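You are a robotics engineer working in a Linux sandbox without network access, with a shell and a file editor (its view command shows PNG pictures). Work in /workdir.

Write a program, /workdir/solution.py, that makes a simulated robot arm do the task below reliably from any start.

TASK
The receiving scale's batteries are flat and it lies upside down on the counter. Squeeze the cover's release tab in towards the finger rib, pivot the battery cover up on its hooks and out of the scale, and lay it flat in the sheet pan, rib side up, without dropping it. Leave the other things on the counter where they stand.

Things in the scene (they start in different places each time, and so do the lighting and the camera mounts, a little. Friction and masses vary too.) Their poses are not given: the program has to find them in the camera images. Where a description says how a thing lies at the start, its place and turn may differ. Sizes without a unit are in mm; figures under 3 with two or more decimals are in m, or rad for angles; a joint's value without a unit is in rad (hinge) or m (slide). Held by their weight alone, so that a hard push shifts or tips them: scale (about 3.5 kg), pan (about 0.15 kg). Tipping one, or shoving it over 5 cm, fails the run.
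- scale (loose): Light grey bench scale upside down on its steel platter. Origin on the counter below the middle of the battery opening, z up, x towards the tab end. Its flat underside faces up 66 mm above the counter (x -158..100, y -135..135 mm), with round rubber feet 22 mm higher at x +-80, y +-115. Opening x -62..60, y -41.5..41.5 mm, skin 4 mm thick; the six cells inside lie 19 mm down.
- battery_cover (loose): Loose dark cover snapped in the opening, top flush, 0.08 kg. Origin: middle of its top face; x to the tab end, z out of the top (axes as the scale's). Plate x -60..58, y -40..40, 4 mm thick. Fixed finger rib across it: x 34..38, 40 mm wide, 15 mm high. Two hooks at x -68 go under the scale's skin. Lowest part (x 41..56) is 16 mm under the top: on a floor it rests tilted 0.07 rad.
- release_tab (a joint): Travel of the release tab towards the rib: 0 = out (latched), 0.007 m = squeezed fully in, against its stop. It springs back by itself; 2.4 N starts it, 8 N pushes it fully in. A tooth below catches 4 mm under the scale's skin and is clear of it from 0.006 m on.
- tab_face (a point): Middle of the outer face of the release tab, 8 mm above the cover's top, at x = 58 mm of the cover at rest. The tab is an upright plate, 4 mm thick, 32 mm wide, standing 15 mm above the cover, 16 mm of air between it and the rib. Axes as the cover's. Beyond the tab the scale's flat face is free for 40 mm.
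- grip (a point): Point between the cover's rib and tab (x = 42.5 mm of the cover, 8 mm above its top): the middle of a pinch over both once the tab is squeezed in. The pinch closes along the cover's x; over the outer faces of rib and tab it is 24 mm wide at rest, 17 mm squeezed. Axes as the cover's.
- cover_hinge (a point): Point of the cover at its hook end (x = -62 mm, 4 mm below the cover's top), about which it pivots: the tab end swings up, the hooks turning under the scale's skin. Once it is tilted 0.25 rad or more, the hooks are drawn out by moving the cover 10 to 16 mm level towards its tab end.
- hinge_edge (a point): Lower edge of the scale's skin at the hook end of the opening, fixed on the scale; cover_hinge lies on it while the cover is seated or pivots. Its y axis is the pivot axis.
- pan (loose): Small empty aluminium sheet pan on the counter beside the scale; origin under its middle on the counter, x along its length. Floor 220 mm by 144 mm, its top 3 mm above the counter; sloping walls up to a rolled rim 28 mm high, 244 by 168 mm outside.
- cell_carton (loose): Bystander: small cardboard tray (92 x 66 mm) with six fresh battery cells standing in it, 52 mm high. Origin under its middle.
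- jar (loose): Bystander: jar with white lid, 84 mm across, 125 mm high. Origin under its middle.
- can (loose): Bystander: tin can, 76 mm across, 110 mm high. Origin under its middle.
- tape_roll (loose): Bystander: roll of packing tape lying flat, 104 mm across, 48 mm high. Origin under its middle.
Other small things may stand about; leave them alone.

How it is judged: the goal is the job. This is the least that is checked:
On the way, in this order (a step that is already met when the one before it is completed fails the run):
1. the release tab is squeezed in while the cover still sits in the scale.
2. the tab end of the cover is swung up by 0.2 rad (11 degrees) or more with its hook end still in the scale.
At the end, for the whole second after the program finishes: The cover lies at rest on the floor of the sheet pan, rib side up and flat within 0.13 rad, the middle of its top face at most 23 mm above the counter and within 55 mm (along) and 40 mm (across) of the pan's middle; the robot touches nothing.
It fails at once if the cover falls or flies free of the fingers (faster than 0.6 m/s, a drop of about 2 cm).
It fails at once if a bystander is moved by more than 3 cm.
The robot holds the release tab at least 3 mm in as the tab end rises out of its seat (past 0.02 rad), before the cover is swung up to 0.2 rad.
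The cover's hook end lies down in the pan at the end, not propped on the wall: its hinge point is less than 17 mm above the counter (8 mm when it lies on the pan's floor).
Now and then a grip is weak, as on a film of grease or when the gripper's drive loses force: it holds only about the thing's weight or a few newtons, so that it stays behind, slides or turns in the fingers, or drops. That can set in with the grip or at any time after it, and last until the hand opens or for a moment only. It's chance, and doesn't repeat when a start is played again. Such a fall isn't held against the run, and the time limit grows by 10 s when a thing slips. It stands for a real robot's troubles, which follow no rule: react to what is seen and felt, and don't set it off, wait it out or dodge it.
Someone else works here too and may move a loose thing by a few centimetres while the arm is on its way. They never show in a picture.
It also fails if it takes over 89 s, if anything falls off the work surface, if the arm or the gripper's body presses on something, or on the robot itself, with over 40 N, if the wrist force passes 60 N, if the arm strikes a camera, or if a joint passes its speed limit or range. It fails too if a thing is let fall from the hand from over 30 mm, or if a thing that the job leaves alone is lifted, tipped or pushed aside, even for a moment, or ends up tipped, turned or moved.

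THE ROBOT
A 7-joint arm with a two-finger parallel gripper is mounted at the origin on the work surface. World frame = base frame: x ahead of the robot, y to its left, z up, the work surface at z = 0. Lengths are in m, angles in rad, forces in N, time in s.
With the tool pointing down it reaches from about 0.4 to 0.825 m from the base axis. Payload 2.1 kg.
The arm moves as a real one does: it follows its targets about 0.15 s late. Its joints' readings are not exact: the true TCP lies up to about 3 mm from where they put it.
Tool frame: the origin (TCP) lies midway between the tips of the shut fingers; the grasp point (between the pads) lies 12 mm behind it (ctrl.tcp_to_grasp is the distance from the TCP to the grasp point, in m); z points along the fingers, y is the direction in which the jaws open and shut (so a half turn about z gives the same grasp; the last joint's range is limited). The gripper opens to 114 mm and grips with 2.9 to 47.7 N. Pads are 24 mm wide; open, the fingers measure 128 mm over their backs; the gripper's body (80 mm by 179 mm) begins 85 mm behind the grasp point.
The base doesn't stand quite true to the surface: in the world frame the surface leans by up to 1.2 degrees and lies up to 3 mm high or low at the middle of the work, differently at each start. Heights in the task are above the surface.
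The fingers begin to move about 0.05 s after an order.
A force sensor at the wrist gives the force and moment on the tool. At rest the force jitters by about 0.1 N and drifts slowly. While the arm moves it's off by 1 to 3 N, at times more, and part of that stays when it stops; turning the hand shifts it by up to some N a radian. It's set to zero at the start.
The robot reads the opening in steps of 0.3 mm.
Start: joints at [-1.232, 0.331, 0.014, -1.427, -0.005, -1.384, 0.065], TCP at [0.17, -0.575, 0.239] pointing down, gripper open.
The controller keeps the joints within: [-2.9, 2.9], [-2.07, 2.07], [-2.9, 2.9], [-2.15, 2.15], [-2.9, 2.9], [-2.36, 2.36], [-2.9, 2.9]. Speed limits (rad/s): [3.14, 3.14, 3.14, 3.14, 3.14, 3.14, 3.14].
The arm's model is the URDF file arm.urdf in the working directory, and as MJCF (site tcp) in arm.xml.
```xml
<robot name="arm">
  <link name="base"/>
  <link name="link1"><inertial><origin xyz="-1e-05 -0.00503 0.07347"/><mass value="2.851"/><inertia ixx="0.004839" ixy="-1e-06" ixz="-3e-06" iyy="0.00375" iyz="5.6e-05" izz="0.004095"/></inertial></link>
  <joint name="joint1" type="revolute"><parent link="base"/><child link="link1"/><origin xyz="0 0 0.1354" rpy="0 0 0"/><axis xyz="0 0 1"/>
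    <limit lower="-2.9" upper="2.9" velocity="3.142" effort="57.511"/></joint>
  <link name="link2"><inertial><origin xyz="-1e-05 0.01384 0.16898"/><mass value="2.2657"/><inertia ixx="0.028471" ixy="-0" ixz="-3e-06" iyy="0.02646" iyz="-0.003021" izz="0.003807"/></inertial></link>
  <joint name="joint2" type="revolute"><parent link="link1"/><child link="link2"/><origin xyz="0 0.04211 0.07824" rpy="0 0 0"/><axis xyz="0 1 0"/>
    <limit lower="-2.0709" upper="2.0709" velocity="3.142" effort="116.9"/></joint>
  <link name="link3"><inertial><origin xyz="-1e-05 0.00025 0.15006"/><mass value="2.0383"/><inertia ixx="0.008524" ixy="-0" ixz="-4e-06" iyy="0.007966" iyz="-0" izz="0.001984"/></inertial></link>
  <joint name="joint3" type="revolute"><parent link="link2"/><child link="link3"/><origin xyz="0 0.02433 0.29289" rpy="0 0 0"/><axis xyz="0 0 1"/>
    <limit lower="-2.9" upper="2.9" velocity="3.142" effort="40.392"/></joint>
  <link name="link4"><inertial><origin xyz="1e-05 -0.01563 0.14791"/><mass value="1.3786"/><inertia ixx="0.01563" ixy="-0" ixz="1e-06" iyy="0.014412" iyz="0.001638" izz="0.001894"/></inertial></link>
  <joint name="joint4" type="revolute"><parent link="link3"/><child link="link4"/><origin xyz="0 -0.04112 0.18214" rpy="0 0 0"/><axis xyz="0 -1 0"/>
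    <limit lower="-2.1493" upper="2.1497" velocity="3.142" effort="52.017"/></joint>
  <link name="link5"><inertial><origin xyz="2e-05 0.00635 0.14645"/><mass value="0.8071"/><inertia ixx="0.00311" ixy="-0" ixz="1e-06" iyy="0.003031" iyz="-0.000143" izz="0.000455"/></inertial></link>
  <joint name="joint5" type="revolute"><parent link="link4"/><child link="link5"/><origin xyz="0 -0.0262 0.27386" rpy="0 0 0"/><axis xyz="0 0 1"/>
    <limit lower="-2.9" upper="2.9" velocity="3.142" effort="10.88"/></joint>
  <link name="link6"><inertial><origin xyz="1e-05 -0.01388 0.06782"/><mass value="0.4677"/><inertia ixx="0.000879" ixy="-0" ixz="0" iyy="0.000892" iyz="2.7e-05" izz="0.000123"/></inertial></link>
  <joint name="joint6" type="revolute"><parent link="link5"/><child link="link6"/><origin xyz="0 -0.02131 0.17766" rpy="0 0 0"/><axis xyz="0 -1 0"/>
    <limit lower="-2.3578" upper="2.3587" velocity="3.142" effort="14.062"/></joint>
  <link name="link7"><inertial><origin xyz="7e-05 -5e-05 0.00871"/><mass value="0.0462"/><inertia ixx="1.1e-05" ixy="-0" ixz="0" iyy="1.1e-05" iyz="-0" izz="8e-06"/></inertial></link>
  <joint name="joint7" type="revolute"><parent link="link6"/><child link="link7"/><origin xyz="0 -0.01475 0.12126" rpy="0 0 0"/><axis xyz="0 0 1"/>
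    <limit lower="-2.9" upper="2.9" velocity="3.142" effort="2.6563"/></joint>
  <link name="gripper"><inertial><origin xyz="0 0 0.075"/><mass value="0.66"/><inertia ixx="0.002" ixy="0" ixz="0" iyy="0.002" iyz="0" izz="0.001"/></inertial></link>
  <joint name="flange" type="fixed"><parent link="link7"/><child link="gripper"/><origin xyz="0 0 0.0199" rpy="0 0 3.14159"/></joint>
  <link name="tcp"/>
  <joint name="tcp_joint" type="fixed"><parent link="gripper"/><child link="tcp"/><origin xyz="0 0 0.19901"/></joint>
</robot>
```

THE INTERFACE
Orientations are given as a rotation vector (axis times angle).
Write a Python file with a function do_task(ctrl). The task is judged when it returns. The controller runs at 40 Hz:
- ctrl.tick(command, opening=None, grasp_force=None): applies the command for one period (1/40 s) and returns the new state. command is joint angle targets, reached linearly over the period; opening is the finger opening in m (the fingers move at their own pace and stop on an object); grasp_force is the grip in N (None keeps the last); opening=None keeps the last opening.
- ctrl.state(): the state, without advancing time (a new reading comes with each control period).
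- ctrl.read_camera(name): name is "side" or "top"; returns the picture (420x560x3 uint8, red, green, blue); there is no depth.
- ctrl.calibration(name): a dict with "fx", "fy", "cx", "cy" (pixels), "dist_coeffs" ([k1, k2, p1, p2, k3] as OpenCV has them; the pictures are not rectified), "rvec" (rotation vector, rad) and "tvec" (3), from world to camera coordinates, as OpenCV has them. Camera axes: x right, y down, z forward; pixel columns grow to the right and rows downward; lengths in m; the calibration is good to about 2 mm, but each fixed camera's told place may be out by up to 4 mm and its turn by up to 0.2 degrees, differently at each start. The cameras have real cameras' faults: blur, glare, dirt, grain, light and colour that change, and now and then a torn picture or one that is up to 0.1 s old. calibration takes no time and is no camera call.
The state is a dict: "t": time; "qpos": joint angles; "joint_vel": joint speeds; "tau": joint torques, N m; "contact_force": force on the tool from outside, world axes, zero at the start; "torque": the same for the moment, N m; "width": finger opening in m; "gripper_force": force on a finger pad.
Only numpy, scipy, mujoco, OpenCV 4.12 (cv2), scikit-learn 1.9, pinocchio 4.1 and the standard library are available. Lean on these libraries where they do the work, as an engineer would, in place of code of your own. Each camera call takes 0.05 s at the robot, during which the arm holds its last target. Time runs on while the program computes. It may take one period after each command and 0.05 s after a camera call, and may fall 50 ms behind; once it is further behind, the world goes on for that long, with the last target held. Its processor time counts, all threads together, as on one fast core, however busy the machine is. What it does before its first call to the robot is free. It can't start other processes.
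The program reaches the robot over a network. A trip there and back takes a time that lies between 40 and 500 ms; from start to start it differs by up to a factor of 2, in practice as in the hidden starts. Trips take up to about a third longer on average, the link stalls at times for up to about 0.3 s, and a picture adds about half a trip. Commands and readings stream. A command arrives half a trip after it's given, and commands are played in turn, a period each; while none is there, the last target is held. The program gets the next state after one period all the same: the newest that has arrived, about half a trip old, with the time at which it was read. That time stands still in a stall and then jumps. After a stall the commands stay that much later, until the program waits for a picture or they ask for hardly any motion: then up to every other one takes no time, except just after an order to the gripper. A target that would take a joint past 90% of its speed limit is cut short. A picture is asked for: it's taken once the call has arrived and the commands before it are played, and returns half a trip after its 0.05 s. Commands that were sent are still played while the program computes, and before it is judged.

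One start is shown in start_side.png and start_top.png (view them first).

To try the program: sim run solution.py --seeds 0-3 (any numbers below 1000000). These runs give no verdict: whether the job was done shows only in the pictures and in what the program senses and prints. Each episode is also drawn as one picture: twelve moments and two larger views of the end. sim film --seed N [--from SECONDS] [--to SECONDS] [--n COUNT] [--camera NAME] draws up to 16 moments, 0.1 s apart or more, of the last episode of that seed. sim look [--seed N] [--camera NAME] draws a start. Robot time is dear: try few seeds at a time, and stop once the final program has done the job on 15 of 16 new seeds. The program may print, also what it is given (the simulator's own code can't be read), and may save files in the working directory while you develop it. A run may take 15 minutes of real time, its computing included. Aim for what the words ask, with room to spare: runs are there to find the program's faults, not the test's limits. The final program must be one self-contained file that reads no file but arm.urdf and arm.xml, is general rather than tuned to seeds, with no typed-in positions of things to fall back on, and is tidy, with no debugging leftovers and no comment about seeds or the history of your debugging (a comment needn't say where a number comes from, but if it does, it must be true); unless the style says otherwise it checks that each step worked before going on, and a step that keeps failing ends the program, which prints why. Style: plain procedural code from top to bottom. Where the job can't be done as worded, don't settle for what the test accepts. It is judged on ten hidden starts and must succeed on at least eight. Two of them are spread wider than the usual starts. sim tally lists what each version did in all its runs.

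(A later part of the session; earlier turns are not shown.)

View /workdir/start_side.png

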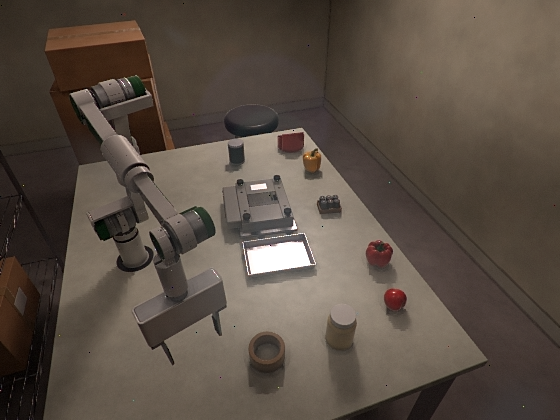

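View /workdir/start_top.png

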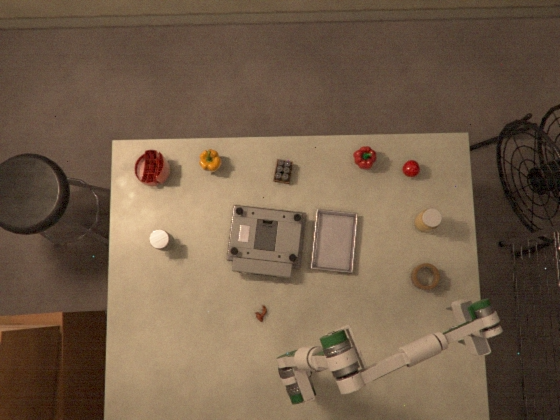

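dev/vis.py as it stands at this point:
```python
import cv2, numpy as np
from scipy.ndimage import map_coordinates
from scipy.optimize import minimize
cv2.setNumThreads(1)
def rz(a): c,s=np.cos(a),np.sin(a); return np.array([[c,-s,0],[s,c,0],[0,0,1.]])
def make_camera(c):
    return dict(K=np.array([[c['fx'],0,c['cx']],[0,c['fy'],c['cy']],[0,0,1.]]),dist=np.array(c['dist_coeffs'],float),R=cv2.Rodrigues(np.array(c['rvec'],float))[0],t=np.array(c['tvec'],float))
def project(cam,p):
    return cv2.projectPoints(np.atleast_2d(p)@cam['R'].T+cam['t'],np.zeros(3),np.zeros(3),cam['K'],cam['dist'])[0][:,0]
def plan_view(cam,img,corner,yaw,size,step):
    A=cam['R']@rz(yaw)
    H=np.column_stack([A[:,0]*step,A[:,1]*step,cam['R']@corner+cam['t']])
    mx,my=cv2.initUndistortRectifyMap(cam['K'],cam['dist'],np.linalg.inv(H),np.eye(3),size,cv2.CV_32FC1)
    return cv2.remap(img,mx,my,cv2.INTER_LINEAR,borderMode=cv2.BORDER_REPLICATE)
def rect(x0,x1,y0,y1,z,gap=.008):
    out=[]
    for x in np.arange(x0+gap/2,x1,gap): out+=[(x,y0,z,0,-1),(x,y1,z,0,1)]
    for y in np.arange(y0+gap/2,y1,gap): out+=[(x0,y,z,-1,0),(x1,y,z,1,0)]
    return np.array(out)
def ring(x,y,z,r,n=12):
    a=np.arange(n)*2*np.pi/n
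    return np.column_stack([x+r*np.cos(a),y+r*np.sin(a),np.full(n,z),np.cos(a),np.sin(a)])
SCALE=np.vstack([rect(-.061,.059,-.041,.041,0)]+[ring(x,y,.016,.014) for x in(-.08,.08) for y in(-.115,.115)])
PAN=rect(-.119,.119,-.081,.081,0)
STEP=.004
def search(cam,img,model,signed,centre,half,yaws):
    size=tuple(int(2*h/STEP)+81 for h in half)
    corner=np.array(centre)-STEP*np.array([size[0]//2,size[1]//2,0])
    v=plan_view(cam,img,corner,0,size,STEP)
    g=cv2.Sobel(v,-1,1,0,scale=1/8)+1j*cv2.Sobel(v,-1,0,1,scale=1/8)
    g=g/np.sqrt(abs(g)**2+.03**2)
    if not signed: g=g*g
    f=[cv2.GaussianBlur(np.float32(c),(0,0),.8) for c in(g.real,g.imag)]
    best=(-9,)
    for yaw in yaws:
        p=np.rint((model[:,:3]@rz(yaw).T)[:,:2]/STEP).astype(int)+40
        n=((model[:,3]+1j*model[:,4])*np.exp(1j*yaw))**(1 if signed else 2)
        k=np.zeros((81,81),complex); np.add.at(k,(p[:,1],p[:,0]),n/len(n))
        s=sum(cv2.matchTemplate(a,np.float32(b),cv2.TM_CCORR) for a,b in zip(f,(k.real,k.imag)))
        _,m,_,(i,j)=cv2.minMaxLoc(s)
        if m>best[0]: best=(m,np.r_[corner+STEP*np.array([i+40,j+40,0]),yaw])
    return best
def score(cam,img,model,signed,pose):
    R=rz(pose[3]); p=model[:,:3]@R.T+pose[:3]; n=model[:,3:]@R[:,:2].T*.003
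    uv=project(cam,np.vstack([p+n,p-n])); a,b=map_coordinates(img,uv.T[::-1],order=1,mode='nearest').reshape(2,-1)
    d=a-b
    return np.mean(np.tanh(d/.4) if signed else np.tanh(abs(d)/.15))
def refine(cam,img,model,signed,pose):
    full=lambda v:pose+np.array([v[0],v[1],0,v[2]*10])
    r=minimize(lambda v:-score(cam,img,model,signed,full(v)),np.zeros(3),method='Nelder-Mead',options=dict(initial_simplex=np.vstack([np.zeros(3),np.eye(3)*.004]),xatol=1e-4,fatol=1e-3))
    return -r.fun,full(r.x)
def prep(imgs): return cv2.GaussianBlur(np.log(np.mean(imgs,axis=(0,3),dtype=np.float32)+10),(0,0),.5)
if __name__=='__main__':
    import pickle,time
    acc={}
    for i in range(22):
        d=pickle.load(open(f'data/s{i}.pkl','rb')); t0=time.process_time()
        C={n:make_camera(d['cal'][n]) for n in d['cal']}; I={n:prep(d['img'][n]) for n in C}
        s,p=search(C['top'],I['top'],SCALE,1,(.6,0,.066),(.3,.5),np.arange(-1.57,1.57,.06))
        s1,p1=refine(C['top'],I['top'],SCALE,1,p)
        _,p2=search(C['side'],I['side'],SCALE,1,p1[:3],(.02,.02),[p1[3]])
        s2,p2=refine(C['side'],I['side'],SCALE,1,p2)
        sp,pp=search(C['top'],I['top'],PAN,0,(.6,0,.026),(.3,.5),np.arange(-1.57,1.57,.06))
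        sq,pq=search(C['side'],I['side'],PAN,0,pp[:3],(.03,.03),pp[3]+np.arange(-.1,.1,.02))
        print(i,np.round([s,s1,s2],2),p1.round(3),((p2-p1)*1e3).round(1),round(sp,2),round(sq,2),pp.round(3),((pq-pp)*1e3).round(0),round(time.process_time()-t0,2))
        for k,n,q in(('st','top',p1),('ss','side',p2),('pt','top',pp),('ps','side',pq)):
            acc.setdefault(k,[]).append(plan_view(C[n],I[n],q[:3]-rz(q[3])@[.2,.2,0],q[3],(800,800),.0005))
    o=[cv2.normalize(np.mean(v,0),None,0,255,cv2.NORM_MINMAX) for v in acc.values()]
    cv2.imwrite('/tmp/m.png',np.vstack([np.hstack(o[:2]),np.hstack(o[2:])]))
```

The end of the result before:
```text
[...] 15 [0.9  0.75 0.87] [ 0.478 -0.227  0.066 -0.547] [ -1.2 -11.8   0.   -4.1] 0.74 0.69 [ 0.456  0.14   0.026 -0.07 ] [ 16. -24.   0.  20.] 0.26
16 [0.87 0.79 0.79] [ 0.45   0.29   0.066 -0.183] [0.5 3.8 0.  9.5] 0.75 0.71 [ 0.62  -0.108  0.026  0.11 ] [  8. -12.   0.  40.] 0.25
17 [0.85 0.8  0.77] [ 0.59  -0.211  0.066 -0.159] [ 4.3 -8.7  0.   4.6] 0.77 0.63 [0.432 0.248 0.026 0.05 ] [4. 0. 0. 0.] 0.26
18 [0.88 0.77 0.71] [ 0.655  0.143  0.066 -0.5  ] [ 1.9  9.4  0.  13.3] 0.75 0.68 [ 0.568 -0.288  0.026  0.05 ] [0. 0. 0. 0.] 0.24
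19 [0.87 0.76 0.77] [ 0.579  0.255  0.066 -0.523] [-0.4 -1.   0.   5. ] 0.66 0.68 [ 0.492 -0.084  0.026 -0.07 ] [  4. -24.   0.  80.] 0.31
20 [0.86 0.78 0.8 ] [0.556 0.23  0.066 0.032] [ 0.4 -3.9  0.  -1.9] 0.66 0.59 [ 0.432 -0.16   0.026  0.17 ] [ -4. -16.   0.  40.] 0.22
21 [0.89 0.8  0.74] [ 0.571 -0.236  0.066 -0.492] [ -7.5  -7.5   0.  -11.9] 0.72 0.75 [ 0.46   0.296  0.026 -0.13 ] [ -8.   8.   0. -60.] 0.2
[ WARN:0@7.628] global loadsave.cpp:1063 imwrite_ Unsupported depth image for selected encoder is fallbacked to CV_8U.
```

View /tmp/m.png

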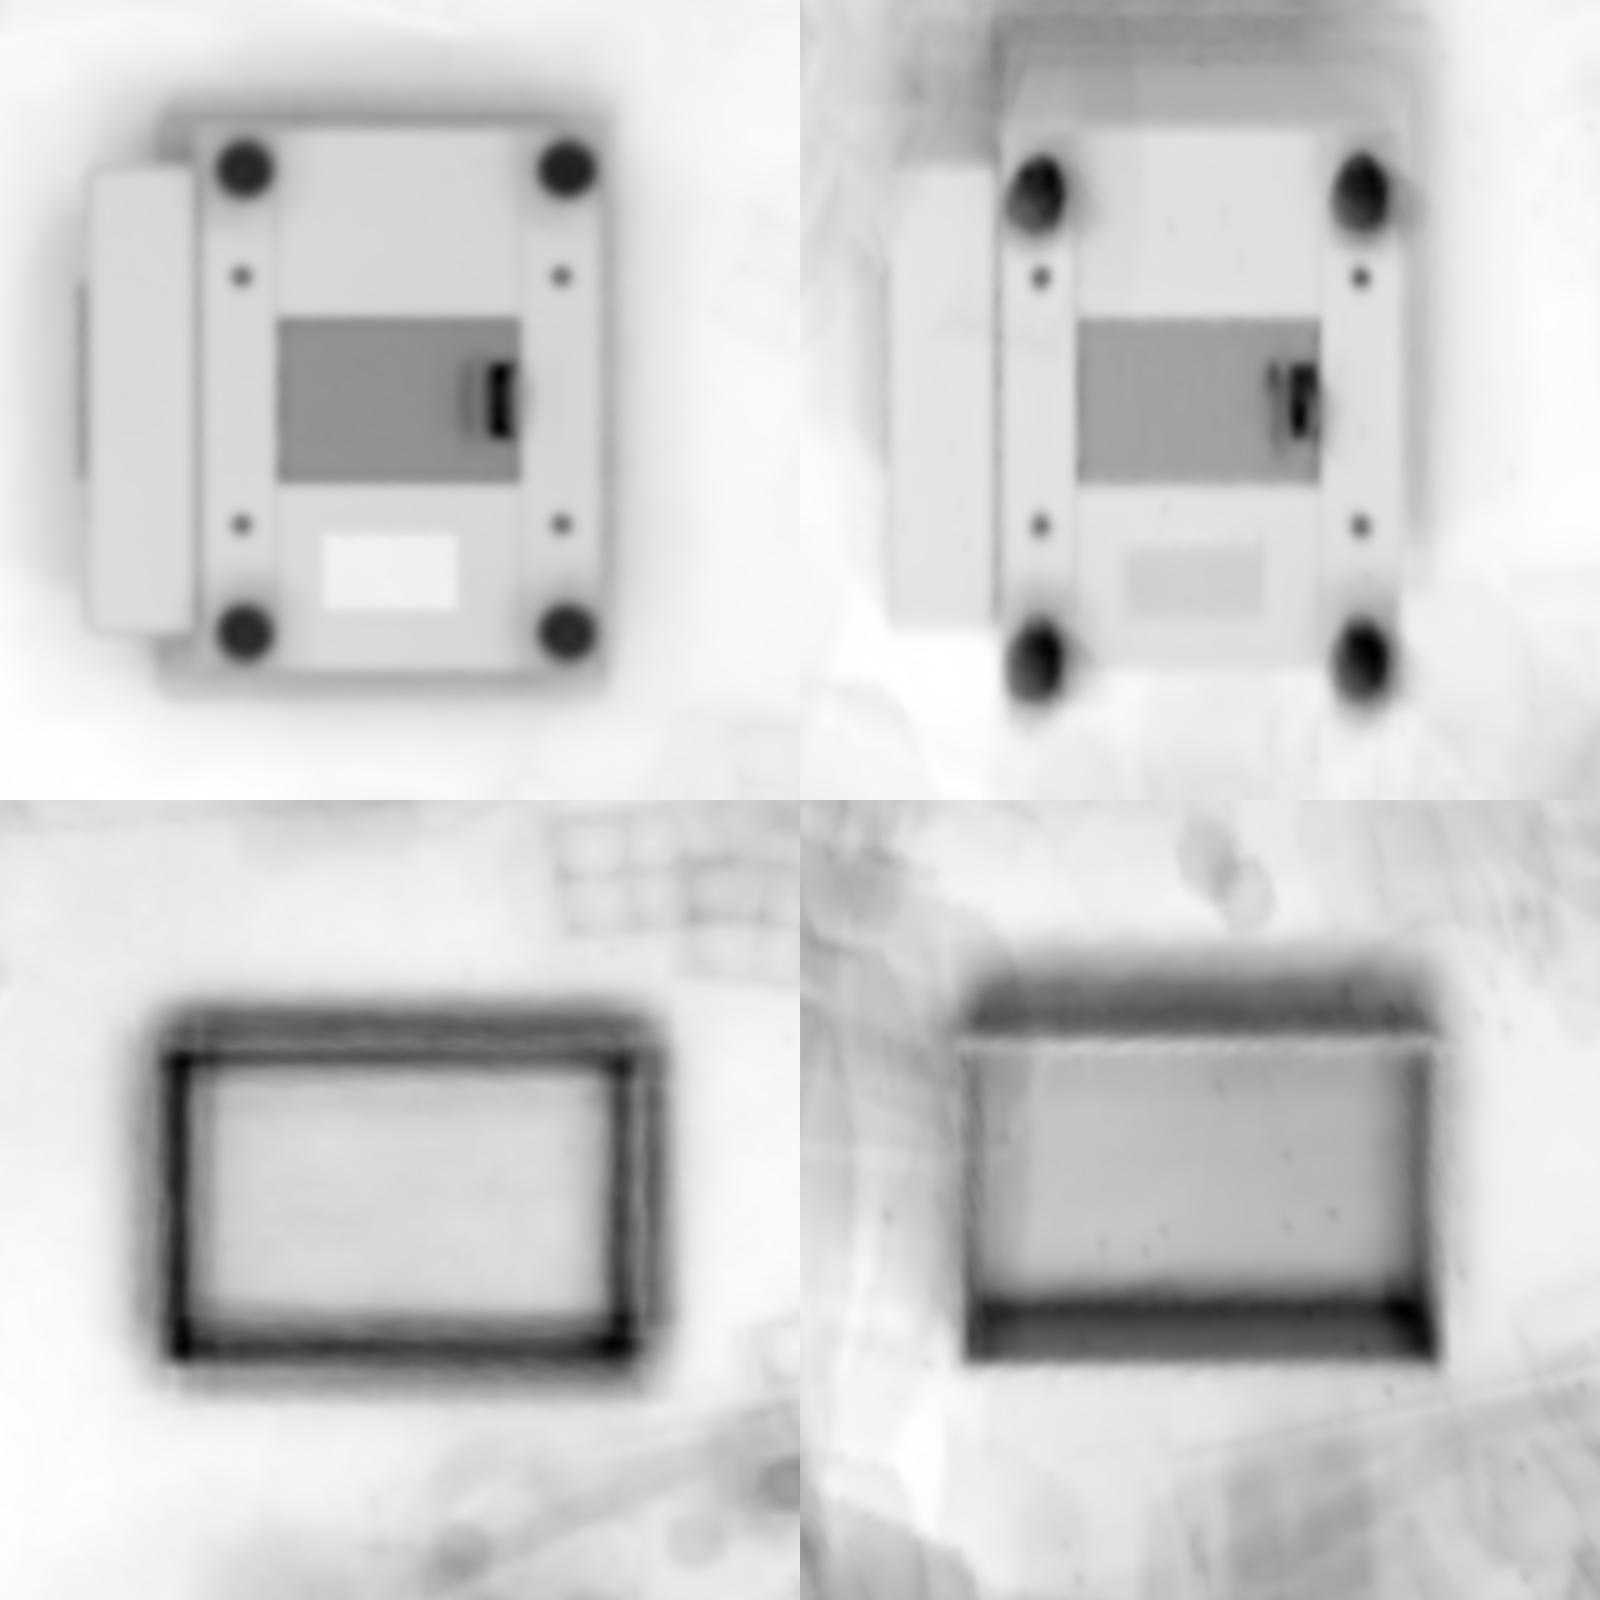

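```bash
cd /workdir; cat > dev/part_vision.py <<'E'
import cv2
import mujoco
import numpy as np
from scipy.ndimage import map_coordinates
from scipy.optimize import lsq_linear, minimize
from scipy.spatial.transform import Rotation

cv2.setNumThreads(1)

UP = np.array([0.0, 0.0, 1.0])
SCALE_TOP = 0.066
CELL = 0.004
MARGIN = 40
MODEL = mujoco.MjModel.from_xml_path("arm.xml")
DATA = mujoco.MjData(MODEL)


def rot_z(angle):
    return Rotation.from_rotvec([0, 0, angle]).as_matrix()


def rot_y(angle):
    return Rotation.from_rotvec([0, angle, 0]).as_matrix()


def forward(q):
    """TCP position and tool axes for joint angles q."""
    DATA.qpos[:] = q
    mujoco.mj_kinematics(MODEL, DATA)
    return DATA.site_xpos[0].copy(), DATA.site_xmat[0].reshape(3, 3).copy()


# ---------------------------------------------------------------- vision
# A shape is a table of edge points, one to a row: the place (3), the level direction from the
# dark to the light side (2), and the normal of the face that must be in view for it to show (3).
# A pose is (x, y, z, yaw).

def rectangle(x0, x1, y0, y1, z, dark_inside=True, face_out=0.0, face_up=1.0):
    xs, ys = np.arange(x0 + 0.004, x1, 0.008), np.arange(y0 + 0.004, y1, 0.008)
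    points = ([(x, y0, 0, -1) for x in xs] + [(x, y1, 0, 1) for x in xs]
              + [(x0, y, -1, 0) for y in ys] + [(x1, y, 1, 0) for y in ys])
    sign = 1 if dark_inside else -1
    return np.array([(x, y, z, sign * nx, sign * ny, face_out * nx, face_out * ny, face_up)
                     for x, y, nx, ny in points])


def dark_disc(x, y, z, radius):
    angles = np.arange(12) * np.pi / 6
    return np.array([(x + radius * c, y + radius * s, z, c, s, 0, 0, 1)
                     for c, s in zip(np.cos(angles), np.sin(angles))])


FEET = np.vstack([dark_disc(x, y, 0.016, 0.014) for x in (-0.08, 0.08) for y in (-0.115, 0.115)])
SCALE = np.vstack([FEET, rectangle(-0.0615, 0.0595, -0.041, 0.041, 0)])
PAN = np.vstack([rectangle(-0.108, 0.108, -0.070, 0.070, 0.003, False, -1, 0.28),
                 rectangle(-0.117, 0.117, -0.079, 0.079, 0.027, True, -1, 0.28),
                 rectangle(-0.122, 0.122, -0.084, 0.084, 0.025, False, 1, -0.28)])


def make_camera(calibration):
    c = calibration
    return {"K": np.array([[c["fx"], 0, c["cx"]], [0, c["fy"], c["cy"]], [0, 0, 1.0]]),
            "dist": np.array(c["dist_coeffs"], float),
            "R": Rotation.from_rotvec(c["rvec"]).as_matrix(), "t": np.array(c["tvec"], float)}


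def eye(camera):
    return -camera["R"].T @ camera["t"]


def project(camera, points):
    local = np.atleast_2d(points) @ camera["R"].T + camera["t"]
    return cv2.projectPoints(local, np.zeros(3), np.zeros(3), camera["K"], camera["dist"])[0][:, 0]


def arm_mask(camera, q, shape):
    """The pixels that the arm hides."""
    tcp, axes = forward(q)
    body, across = tcp - 0.135 * axes[:, 2], 0.06 * axes[:, 1]
    joints = DATA.xpos[1:]
    limbs = [(a, b, 0.06) for a, b in zip(joints, joints[1:])]
    limbs += [(joints[-1], body, 0.045), (body - across, body + across, 0.05)]
    mask = np.zeros(shape, np.uint8)
    for a, b, radius in limbs:
        depth = (camera["R"] @ (a + b) / 2 + camera["t"])[2]
        ends = np.rint(project(camera, [a, b])).astype(int).tolist()
        cv2.line(mask, ends[0], ends[1], 1, int(2 * radius * camera["K"][0, 0] / depth))
    return mask > 0


def store_picture(camera, picture, q):
    grey = cv2.GaussianBlur(np.log(picture.mean(axis=2, dtype=np.float32) + 10), (0, 0), 0.5)
    grey[arm_mask(camera, q, grey.shape)] = np.nan
    camera["image"] = grey


def brightness(camera, points):
    return map_coordinates(camera["image"], project(camera, points).T[::-1], order=1, mode="nearest")


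def in_view(camera, shape, pose):
    """The edge points of a shape that face the camera."""
    return shape[shape[:, 5:] @ rot_z(pose[3]).T @ (eye(camera) - pose[:3]) > 0]


def edge_field(camera, corner, size):
    """Normalised brightness gradient over a level grid that starts at the given corner."""
    to_camera = np.column_stack([CELL * camera["R"][:, :2], camera["R"] @ corner + camera["t"]])
    maps = cv2.initUndistortRectifyMap(camera["K"], camera["dist"], np.linalg.inv(to_camera),
                                       np.eye(3), size, cv2.CV_32FC1)
    plan = cv2.remap(camera["image"], *maps, cv2.INTER_LINEAR, borderMode=cv2.BORDER_REPLICATE)
    gx, gy = cv2.Sobel(plan, -1, 1, 0, scale=1 / 8), cv2.Sobel(plan, -1, 0, 1, scale=1 / 8)
    field = np.dstack([gx, gy]) / np.sqrt(gx ** 2 + gy ** 2 + 0.03 ** 2)[..., None]
    return cv2.GaussianBlur(np.nan_to_num(field).astype(np.float32), (0, 0), 0.7)


def search(cameras, shape, guess, reach, turn):
    """Best pose on a grid within reach (x, y) and turn of the guess."""
    size = tuple(2 * (int(r / CELL) + MARGIN) + 1 for r in reach)
    corner = guess[:3] - CELL * np.array([size[0] // 2, size[1] // 2, 0])
    fields = [edge_field(camera, corner, size) for camera in cameras]
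    best_score, best_pose = -np.inf, guess
    for yaw in guess[3] + np.linspace(-turn, turn, 2 * int(turn / 0.05) + 1):
        axes, scores = rot_z(yaw), 0
        for camera, field in zip(cameras, fields):
            edges = in_view(camera, shape, np.r_[guess[:3], yaw])
            ray = guess[:3] - eye(camera)
            places = edges[:, :3] @ axes.T - np.outer(edges[:, 2], ray / ray[2])
            cells = np.rint(places[:, :2] / CELL).astype(int) + MARGIN
            kernel = np.zeros((2 * MARGIN + 1, 2 * MARGIN + 1, 2), np.float32)
            np.add.at(kernel, (cells[:, 1], cells[:, 0]), edges[:, 3:5] @ axes[:2, :2].T / len(edges))
            scores = scores + cv2.matchTemplate(field, kernel, cv2.TM_CCORR)
        _, score, _, (i, j) = cv2.minMaxLoc(scores)
        if score > best_score:
            best_score = score
            best_pose = np.r_[corner + CELL * np.array([i + MARGIN, j + MARGIN, 0]), yaw]
    return best_pose


def contrasts(cameras, shape, pose):
    """Contrast (-1 to 1) across each edge point in view; NaN where the arm hides it."""
    axes, found = rot_z(pose[3]), []
    for camera in cameras:
        edges = in_view(camera, shape, pose)
        places = edges[:, :3] @ axes.T + pose[:3]
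        across = 0.003 * edges[:, 3:5] @ axes[:, :2].T
        light, dark = brightness(camera, np.vstack([places + across, places - across])).reshape(2, -1)
        found.append(np.tanh((light - dark) / 0.3))
    return np.concatenate(found)


def refine(cameras, shape, guess, free_height=False):
    """Pose near the guess with the most edge contrast, and the mean contrast there."""
    basis = np.diag([1, 1, 1, 10.0])[[0, 1, 2, 3] if free_height else [0, 1, 3]]
    start = np.zeros(len(basis))
    fit = minimize(lambda v: -np.nansum(contrasts(cameras, shape, guess + v @ basis)), start,
                   method="Nelder-Mead",
                   options={"initial_simplex": np.vstack([start, 0.004 * np.eye(len(basis))]),
                            "xatol": 2e-4, "fatol": 0.1})
    pose = guess + fit.x @ basis
    seen = contrasts(cameras, shape, pose)
    return pose, np.nansum(seen) / max(np.isfinite(seen).sum(), 0.3 * len(seen))


def tab_side(cameras, pose):
    """How much darker the cover is at +x than at -x, where the slot by the tab would be."""
    slot = np.array([(x, y, 0) for x in (0.047, 0.050, 0.053) for y in np.linspace(-0.014, 0.014, 8)])
    axes = rot_z(pose[3])
    return np.nanmean([brightness(camera, pose[:3] - slot @ axes.T)
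                       - brightness(camera, pose[:3] + slot @ axes.T) for camera in cameras])


def agree_on(cameras, sightings, height, height_error):
    """Fuse each camera's sighting of one point and shift the cameras so that they meet there."""
    rows, values = [UP[None] * 0.004 / height_error], [[height * 0.004 / height_error]]
    for camera, point in zip(cameras, sightings):
        ray = (point - eye(camera)) / np.linalg.norm(point - eye(camera))
        rows.append(np.eye(3) - np.outer(ray, ray))
        values.append(rows[-1] @ point)
    fused = np.linalg.lstsq(np.vstack(rows), np.concatenate(values), rcond=None)[0]
    for camera, point, off_ray in zip(cameras, sightings, rows[1:]):
        camera["t"] = camera["t"] + camera["R"] @ off_ray @ (point - fused)
    return fused
E
cat > dev/tv.py <<'E'
exec(open('dev/part_vision.py').read())
import pickle,time
out=[]
for i in range(22):
    d=pickle.load(open(f'data/s{i}.pkl','rb')); t0=time.process_time()
    C=[make_camera(d['cal'][n]) for n in('top','side')]
    for c,n in zip(C,('top','side')): store_picture(c,d['img'][n][0],d['s0']['qpos'])
    p=search(C[:1],SCALE,np.array([.6,0,.066,0]),(.3,.5),1.57)
    p1,s1=refine(C[:1],SCALE,p); p2,s2=refine(C[1:],SCALE,search(C[1:],SCALE,p1,(.03,.03),0))
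    f=agree_on(C,[p1[:3],p2[:3]],.066,.004)
    P,s=refine(C,SCALE,np.r_[f,p1[3]])
    q=search(C[:1],PAN,np.array([.6,0,f[2]-.066,0]),(.3,.5),1.57)
    q1,a=refine(C[:1],PAN,q); q2,b=refine(C[1:],PAN,search(C[1:],PAN,q1,(.06,.06),.3)); q3,c=refine(C,PAN,search(C,PAN,q1,(.06,.06),.3),True)
    print(i,np.round([s1,s2,s,tab_side(C,P)],2),P.round(3),np.round([a,b,c],2),q3.round(3),((q2-q1)*1e3).round(),round(time.process_time()-t0,2))
    ims=[]
    for cam,n in zip(C,('top','side')):
        im=cv2.resize(d['img'][n][0][:,:,::-1],None,fx=3,fy=3,interpolation=cv2.INTER_CUBIC)
        for u in project(cam,in_view(cam,PAN,q3)[::2,:3]@rot_z(q3[3]).T+q3[:3]): cv2.circle(im,tuple(int(x) for x in u*3+1.5),1,(0,0,255),-1)
        u=(project(cam,q3[:3])[0]*3).astype(int); ims.append(im[u[1]-120:u[1]+120,u[0]-120:u[0]+120])
    out.append(np.hstack(ims))
cv2.imwrite('/tmp/m.png',np.vstack([np.hstack(out[i:i+3]) for i in range(0,21,3)]))
print(forward(d['s0']['qpos']))
E
python dev/tv.py
```

View /tmp/m.png

```text
Traceback (most recent call last):
  File "/workdir/dev/tv.py", line 9, in <module>
    p1,s1=refine(C[:1],SCALE,p); p2,s2=refine(C[1:],SCALE,search(C[1:],SCALE,p1,(.03,.03),0))
                                                          ~~~~~~^^^^^^^^^^^^^^^^^^^^^^^^^^^^
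  File "<string>", line 131, in search
IndexError: index 82 is out of bounds for axis 0 with size 81
```

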